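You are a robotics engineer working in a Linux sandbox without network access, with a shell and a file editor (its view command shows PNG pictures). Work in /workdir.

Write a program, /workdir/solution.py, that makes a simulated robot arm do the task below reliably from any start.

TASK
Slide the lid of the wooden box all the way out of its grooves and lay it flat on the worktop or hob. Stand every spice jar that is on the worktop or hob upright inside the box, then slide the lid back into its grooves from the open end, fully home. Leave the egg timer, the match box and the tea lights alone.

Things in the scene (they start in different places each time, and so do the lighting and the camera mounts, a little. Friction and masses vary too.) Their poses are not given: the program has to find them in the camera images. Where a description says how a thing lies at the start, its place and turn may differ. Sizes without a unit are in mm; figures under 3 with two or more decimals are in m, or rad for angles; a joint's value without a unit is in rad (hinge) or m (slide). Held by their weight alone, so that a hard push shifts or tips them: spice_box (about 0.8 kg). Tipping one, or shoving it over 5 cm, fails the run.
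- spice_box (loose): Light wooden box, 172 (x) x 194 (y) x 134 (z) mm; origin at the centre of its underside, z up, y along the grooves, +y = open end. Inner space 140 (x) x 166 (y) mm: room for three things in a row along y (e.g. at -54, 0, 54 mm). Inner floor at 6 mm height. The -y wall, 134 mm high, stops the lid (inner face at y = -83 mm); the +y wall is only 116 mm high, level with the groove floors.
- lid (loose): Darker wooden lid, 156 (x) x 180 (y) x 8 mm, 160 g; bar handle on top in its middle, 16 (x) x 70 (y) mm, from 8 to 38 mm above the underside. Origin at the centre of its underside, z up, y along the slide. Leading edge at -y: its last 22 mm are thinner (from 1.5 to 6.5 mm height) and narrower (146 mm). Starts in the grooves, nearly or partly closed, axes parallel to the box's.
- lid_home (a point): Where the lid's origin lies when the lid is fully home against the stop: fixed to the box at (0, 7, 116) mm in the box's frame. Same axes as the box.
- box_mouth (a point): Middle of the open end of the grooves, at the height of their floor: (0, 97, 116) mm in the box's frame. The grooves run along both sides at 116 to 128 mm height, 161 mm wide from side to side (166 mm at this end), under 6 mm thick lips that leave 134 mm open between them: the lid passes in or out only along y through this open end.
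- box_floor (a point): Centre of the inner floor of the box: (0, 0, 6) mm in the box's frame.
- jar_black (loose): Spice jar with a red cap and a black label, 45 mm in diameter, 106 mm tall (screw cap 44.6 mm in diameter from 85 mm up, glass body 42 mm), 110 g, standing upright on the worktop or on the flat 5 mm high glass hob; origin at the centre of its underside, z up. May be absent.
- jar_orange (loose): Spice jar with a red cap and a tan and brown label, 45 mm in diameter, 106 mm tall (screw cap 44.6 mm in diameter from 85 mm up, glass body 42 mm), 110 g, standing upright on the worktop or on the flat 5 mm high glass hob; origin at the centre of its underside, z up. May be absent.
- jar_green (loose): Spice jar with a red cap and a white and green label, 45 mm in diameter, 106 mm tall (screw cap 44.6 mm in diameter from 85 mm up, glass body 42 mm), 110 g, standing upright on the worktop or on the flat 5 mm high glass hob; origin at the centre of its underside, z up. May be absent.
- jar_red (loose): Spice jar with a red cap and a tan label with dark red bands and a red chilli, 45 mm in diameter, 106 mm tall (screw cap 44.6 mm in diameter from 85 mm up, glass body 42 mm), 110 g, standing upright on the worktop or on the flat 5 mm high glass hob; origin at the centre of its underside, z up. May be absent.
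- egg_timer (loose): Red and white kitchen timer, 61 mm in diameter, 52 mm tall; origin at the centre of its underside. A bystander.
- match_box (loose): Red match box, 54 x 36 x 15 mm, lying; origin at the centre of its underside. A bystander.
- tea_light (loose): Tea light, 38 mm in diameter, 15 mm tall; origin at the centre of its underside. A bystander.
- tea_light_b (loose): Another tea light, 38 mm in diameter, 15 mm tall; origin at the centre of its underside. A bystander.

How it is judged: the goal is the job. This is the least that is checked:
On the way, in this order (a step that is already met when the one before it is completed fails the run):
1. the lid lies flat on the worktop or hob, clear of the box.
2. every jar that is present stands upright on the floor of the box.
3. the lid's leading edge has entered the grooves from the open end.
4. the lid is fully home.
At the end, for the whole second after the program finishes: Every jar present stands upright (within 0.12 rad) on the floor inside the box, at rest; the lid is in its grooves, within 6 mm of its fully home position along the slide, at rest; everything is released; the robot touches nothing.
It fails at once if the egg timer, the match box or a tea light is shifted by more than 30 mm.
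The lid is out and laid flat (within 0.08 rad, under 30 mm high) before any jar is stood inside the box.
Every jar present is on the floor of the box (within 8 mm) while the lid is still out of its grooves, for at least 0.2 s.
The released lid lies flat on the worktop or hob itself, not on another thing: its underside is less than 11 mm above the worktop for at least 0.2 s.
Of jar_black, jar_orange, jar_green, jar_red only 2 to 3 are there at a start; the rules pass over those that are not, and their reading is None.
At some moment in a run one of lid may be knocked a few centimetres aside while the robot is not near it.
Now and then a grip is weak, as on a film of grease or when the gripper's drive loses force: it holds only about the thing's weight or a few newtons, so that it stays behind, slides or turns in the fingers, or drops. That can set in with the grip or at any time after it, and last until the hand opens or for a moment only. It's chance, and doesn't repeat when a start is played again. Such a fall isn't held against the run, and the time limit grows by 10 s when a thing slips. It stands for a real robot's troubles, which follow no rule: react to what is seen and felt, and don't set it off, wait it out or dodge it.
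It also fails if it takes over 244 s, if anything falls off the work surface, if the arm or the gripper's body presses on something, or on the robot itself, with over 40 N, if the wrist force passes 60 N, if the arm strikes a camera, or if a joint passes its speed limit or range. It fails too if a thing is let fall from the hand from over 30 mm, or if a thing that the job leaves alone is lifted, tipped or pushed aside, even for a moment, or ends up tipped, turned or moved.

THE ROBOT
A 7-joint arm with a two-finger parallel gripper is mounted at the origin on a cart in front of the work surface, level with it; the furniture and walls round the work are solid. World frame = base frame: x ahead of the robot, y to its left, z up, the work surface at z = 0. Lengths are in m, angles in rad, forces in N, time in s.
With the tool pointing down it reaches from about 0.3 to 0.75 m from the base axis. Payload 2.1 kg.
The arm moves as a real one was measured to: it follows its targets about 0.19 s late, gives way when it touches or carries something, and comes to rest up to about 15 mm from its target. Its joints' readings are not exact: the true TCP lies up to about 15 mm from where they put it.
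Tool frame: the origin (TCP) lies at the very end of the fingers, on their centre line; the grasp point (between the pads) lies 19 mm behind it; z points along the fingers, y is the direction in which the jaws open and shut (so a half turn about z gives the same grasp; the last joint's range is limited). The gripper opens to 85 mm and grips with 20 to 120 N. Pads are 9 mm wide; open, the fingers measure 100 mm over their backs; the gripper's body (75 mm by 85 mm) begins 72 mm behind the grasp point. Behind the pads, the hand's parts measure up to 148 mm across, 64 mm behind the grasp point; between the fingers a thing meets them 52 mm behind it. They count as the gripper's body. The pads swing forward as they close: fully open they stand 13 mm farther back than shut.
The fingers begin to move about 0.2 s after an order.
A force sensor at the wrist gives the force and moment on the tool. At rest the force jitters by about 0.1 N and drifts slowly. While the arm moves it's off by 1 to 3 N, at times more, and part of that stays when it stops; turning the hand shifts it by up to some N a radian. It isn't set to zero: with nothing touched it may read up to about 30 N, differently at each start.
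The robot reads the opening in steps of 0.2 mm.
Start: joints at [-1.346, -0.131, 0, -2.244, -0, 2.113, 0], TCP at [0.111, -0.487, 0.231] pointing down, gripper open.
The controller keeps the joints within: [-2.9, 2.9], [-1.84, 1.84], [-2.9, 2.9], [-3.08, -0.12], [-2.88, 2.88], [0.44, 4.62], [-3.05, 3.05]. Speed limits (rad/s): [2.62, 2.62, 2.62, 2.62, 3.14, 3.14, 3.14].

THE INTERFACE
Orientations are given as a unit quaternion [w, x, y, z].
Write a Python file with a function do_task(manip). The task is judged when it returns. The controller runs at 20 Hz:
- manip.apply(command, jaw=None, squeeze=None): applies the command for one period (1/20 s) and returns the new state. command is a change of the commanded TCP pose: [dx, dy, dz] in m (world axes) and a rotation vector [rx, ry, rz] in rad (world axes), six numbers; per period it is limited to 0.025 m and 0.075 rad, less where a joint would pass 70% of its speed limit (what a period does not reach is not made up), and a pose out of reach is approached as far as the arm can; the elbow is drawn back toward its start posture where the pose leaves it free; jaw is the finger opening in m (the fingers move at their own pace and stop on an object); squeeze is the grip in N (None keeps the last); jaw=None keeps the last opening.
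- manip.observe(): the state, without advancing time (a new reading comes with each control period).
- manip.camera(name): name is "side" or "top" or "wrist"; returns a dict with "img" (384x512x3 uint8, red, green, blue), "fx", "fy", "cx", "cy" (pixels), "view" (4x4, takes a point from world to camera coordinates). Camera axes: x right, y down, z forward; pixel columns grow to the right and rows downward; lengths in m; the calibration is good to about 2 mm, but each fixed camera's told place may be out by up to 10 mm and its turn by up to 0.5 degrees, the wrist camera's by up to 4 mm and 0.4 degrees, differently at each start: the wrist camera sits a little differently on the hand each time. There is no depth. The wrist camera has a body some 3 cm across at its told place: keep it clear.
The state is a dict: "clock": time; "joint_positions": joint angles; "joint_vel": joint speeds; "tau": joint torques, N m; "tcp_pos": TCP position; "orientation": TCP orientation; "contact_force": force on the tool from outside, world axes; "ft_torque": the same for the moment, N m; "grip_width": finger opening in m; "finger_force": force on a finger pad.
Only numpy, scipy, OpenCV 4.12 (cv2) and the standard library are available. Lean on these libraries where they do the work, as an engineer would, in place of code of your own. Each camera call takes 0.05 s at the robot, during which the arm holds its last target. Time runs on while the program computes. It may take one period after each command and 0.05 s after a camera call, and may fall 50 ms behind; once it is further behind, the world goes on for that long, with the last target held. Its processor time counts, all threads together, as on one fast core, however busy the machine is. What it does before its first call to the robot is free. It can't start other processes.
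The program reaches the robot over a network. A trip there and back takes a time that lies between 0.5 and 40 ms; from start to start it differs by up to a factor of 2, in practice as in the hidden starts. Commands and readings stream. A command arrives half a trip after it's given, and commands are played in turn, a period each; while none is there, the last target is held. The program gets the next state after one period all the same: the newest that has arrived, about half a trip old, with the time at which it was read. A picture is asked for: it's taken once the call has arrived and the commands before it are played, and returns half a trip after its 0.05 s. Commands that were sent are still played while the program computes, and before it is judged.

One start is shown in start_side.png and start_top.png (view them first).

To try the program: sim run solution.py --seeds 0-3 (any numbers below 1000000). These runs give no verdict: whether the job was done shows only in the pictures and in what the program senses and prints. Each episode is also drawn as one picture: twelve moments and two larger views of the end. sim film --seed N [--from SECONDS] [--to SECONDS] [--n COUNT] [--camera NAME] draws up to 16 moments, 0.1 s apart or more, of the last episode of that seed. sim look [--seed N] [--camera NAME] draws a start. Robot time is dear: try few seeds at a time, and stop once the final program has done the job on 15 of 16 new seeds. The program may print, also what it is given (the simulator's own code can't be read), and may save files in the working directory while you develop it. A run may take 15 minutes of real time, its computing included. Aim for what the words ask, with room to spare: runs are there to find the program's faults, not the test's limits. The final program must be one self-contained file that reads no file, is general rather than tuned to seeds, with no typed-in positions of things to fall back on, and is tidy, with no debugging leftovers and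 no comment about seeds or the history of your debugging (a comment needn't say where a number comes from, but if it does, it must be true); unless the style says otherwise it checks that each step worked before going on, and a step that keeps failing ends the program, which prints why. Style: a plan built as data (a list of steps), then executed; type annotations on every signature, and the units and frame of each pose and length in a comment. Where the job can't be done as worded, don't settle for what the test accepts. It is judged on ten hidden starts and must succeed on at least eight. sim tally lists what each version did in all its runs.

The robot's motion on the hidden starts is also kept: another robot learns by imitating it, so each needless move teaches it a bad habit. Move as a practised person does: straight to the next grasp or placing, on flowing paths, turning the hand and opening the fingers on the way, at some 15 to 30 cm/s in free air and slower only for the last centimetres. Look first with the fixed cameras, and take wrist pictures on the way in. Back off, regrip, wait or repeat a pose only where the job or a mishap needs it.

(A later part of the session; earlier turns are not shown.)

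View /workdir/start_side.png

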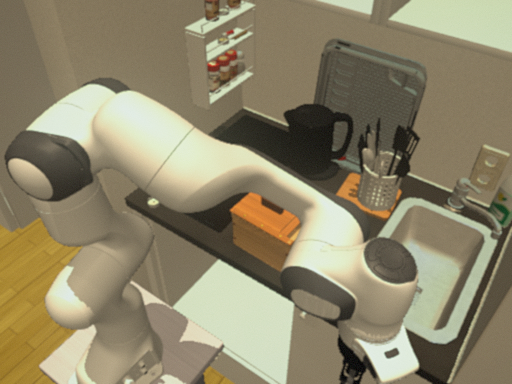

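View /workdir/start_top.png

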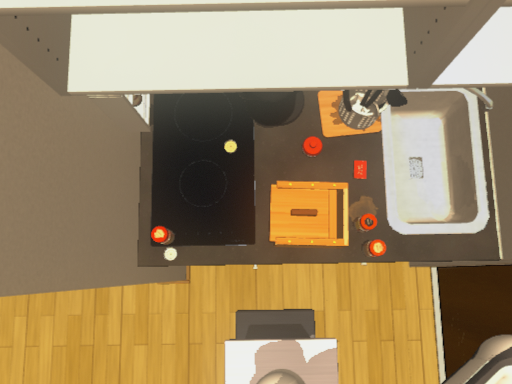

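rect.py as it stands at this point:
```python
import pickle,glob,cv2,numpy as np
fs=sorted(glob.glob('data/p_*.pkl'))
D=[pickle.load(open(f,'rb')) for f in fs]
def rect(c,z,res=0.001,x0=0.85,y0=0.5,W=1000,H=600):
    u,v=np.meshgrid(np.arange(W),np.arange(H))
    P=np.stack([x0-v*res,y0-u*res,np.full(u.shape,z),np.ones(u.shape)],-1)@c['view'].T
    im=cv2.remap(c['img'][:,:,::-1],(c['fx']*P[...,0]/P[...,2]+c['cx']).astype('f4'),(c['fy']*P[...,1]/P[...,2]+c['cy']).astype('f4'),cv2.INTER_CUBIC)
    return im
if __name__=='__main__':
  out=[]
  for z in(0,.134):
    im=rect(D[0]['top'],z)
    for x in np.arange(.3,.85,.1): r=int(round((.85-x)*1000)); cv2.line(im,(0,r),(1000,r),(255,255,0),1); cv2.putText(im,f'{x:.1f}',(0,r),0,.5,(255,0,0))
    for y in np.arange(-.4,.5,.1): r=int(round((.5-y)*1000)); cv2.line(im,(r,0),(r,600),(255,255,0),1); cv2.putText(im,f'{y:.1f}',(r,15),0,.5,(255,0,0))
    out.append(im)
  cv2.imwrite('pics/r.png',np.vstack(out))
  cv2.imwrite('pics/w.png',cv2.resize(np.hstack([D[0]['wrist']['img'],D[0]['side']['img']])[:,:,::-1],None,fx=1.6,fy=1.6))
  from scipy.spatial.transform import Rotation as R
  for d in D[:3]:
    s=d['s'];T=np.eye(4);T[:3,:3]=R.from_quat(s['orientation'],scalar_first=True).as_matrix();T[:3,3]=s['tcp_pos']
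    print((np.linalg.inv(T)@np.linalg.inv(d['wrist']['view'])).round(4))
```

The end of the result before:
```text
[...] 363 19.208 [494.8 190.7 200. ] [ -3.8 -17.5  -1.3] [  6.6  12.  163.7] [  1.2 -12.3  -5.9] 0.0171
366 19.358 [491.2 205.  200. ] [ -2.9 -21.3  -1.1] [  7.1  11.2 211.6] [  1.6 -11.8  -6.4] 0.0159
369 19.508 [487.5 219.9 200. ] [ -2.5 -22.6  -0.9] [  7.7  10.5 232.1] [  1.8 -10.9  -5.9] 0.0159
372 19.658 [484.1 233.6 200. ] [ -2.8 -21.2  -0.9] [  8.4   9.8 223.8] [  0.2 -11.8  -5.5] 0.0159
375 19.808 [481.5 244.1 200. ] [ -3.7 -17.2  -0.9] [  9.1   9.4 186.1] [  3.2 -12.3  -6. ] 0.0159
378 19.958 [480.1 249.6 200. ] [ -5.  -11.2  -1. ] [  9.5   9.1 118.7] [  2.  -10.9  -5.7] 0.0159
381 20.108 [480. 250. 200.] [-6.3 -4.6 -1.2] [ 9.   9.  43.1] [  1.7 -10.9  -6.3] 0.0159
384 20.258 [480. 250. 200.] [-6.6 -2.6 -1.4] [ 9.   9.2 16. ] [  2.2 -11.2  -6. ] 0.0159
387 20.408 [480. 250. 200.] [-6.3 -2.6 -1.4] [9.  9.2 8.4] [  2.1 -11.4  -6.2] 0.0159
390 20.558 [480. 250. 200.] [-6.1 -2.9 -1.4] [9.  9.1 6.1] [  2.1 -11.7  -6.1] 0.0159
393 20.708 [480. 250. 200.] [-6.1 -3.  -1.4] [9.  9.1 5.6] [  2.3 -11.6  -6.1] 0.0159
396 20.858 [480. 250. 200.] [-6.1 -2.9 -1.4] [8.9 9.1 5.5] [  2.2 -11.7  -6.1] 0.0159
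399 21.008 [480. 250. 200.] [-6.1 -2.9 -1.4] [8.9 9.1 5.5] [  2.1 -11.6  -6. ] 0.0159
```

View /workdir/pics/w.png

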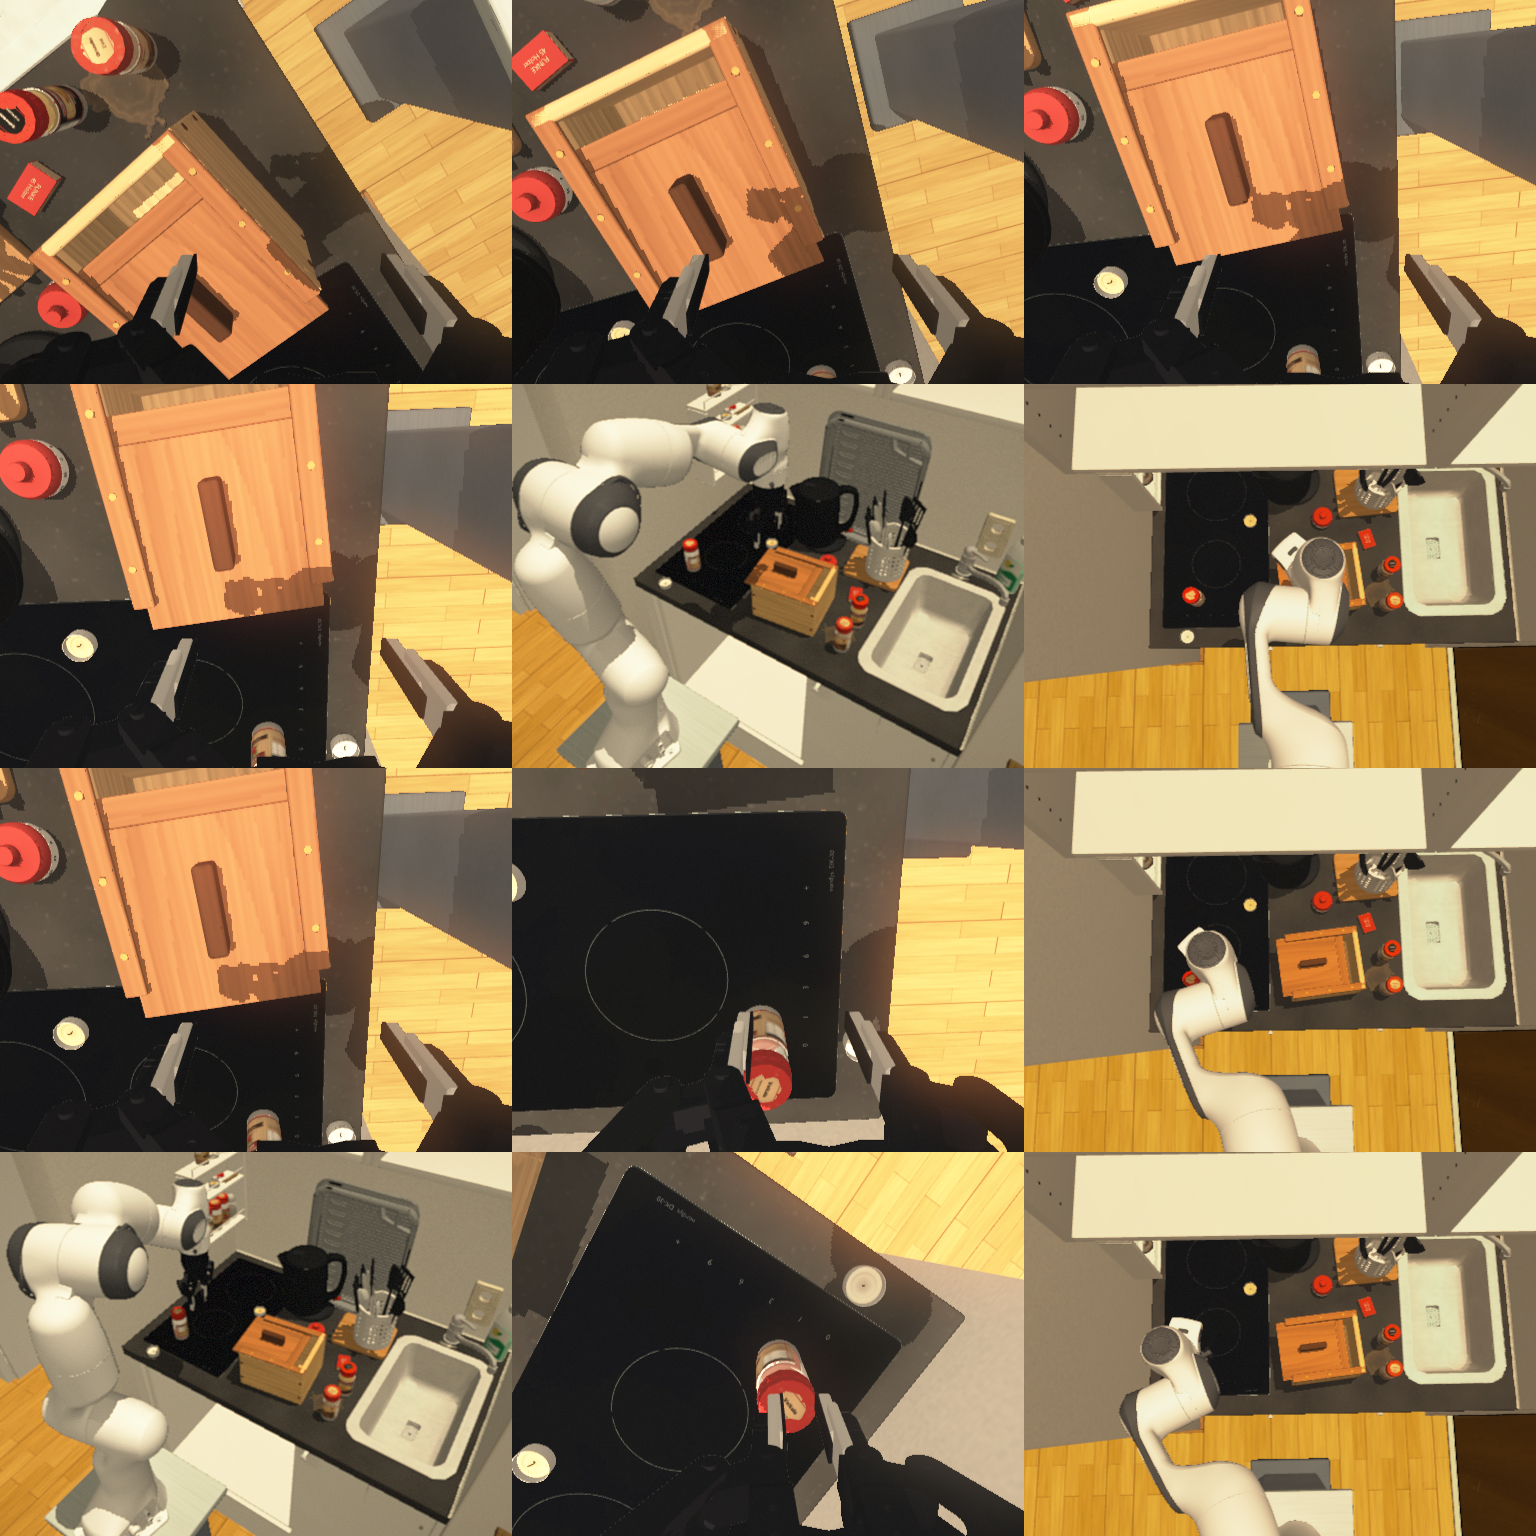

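```bash
cd /workdir; cat > z.py <<'E'
import pickle,glob,cv2,numpy as np
f=sorted(glob.glob('data/q_*.pkl'))
ims=[]
for k in (0,1):
  log,pics=pickle.load(open(f[k],'rb'))
  ims.append(np.hstack([cv2.resize(pics[i][2]['img'][:,:,::-1],None,fx=1.9,fy=1.9,interpolation=cv2.INTER_CUBIC) for i in (3,5)]))
cv2.imwrite('pics/w.png',np.vstack(ims))
D=[pickle.load(open(f,'rb')) for f in sorted(glob.glob('data/p_*.pkl'))]
ims=[cv2.resize(d['wrist']['img'][235:355,140:490,::-1],None,fx=2.5,fy=2.5,interpolation=cv2.INTER_CUBIC) for d in D[:10]]
cv2.imwrite('pics/f.png',np.vstack([np.hstack(ims[i:i+2]) for i in range(0,10,2)]))
E
python3 z.py
```

View /workdir/pics/w.png

View /workdir/pics/f.png

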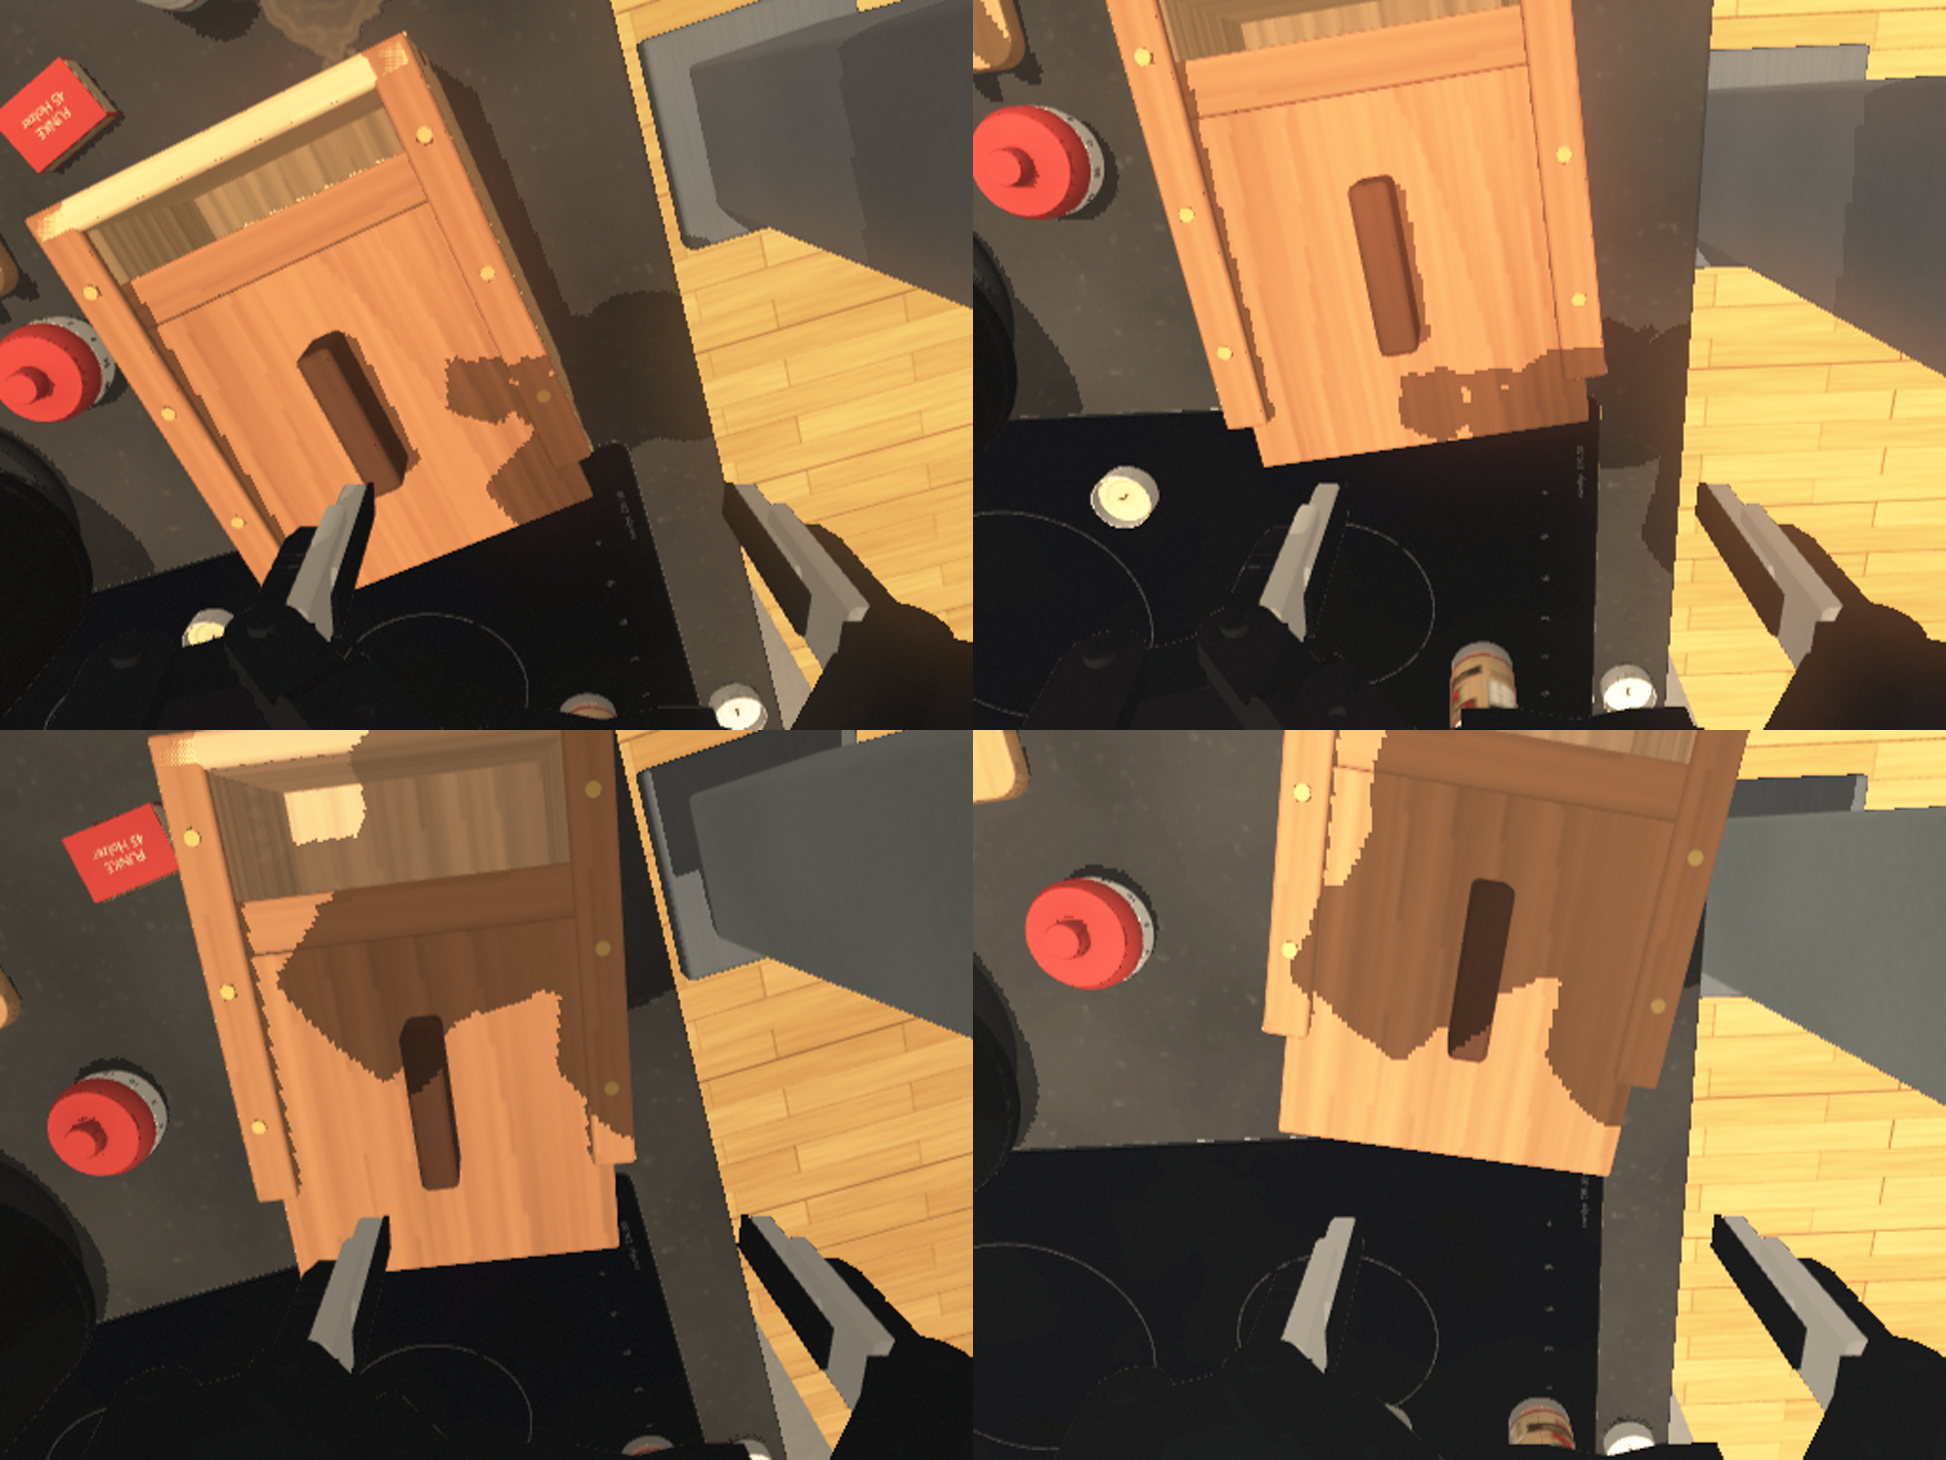

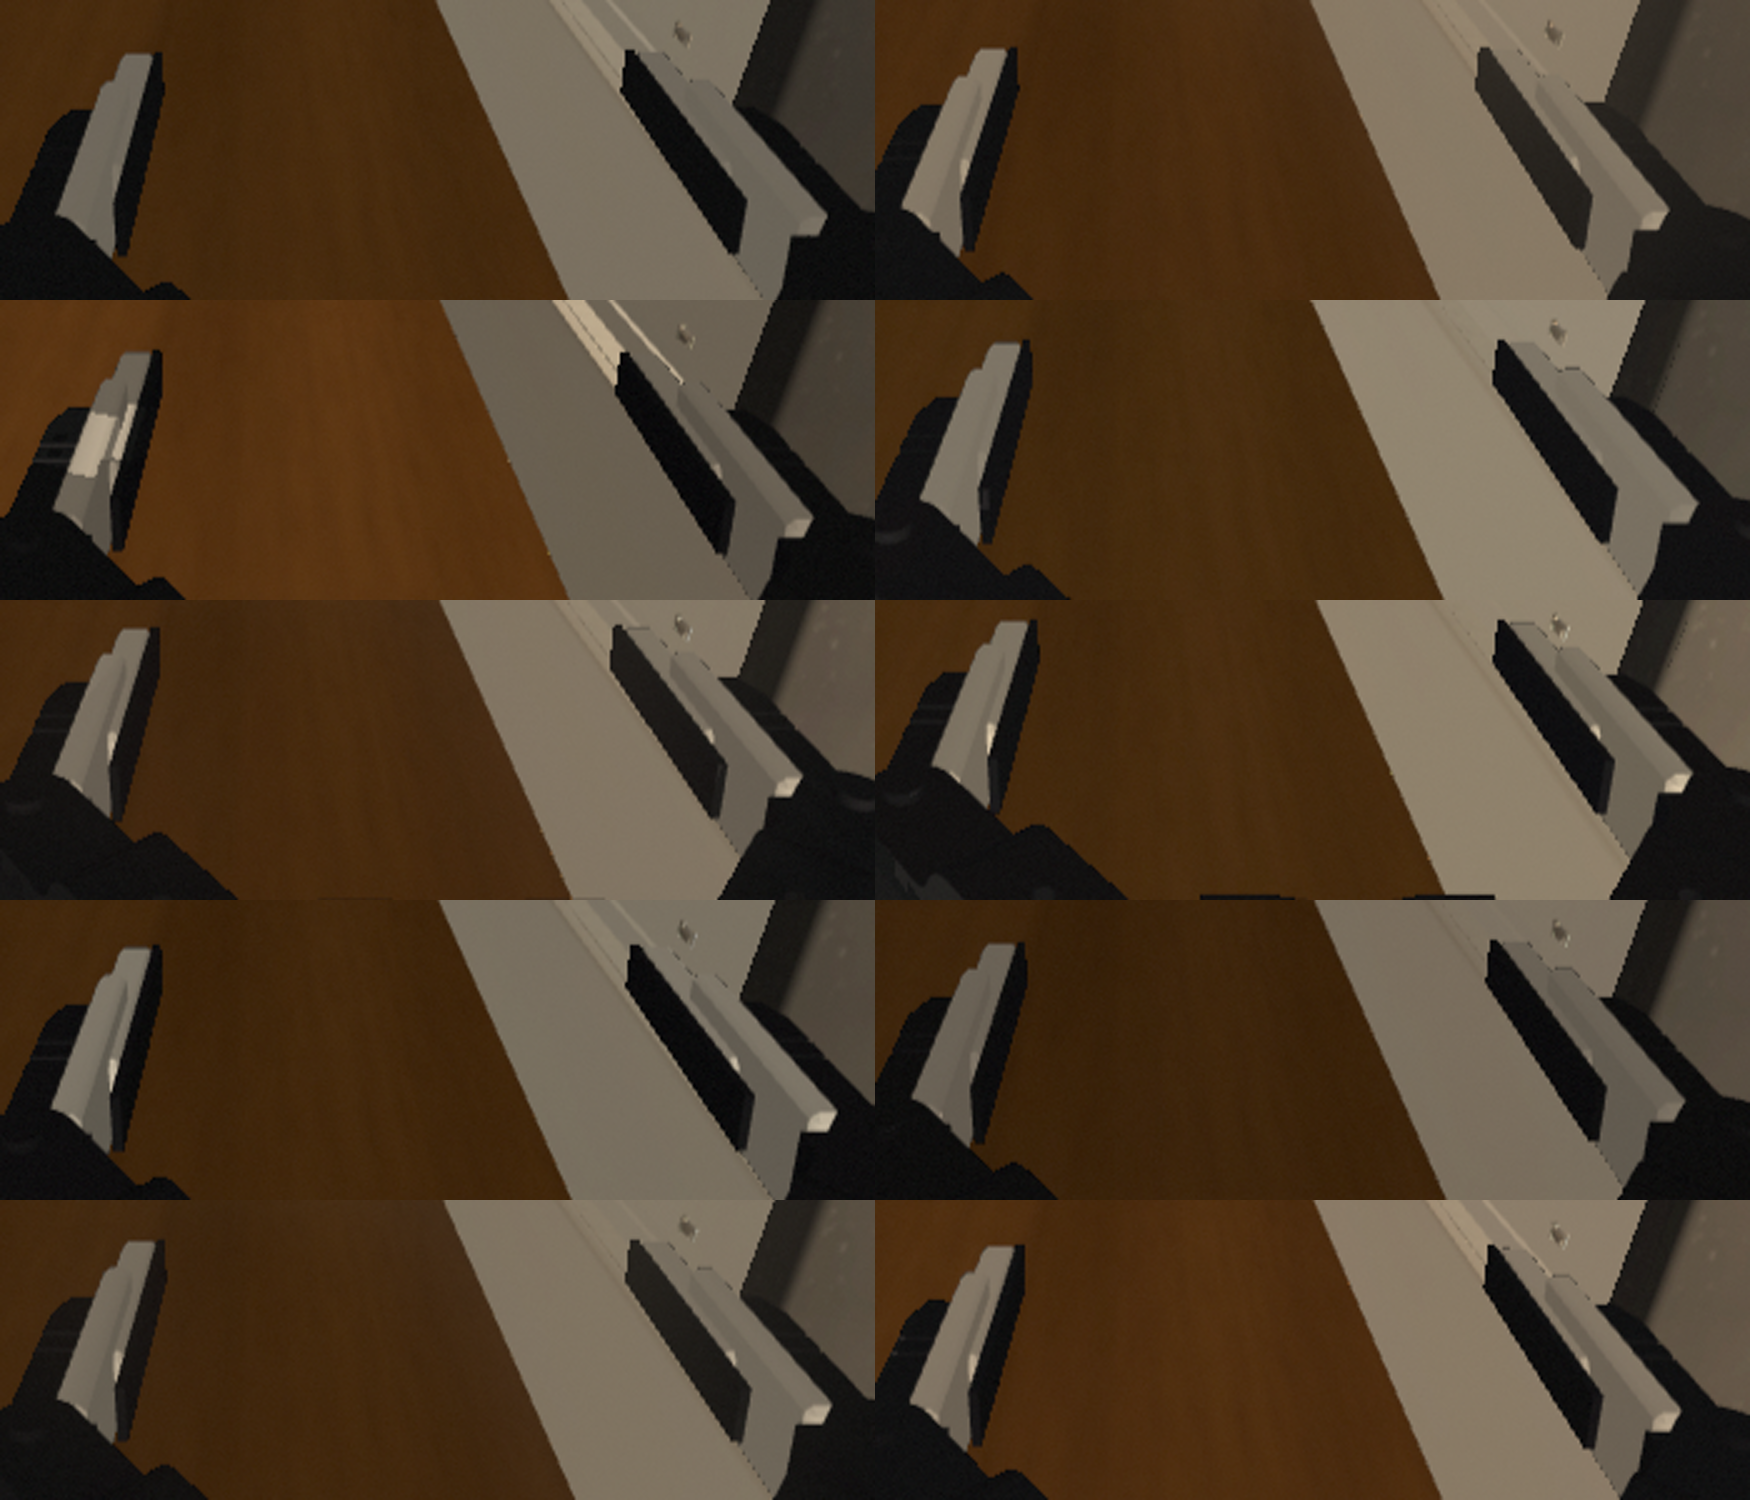

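```bash
cd /workdir; cat > z.py <<'E'
import pickle,glob,cv2,numpy as np
from scipy.spatial.transform import Rotation as R
D=[pickle.load(open(f,'rb')) for f in sorted(glob.glob('data/p_*.pkl'))]
m=np.mean([d['wrist']['img'] for d in D],0).astype('u1')
d=D[0];s=d['s'];c=d['wrist'];T=np.eye(4);T[:3,:3]=R.from_quat(s['orientation'],scalar_first=True).as_matrix();T[:3,3]=s['tcp_pos']
V=c['view']@T
def pr(p):
    q=V@np.r_[np.array(p)/1000,1];return np.array([c['fx']*q[0]/q[2]+c['cx'],c['fy']*q[1]/q[2]+c['cy']])
out=[]
for im in (m,D[0]['wrist']['img'],D[3]['wrist']['img']):
  im=cv2.resize(cv2.convertScaleAbs(im[235:355,140:490,::-1],alpha=1.8),None,fx=5,fy=5,interpolation=cv2.INTER_CUBIC)
  for sg in(1,-1):
    P=[pr([x,sg*42.7,z]) for x,z in((-4.5,-13),(4.5,-13),(4.5,-50.5),(-4.5,-50.5))]
    cv2.polylines(im,[((np.array(P)-[140,235]+.5)*5).astype('i4')],True,(0,255,0),1)
  out.append(im)
cv2.imwrite('pics/f.png',np.vstack(out))
from rect import rect
out=[]
for d in D[:24]:
    im=rect(d['top'],.13,.002,.8,.45,400,240); h=cv2.cvtColor(im,cv2.COLOR_BGR2HSV_FULL).astype(float); H=(h[...,0]*360/256+60)%360-60;S=h[...,1]/255;V_=h[...,2]
    o=im//3; o[(H>16)&(H<35)&(S>.55)&(V_>60)]=(0,160,255); o[(H<=16)&(H>-20)&(S>.55)&(V_>60)]=(255,0,255);o[(H>=35)&(H<60)&(S>.35)&(V_>60)]=(0,255,0);out.append(o)
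cv2.imwrite('pics/w.png',np.vstack([np.hstack(out[i:i+4]) for i in range(0,24,4)]))
E
python3 z.py
```

View /workdir/pics/w.png

View /workdir/pics/f.png

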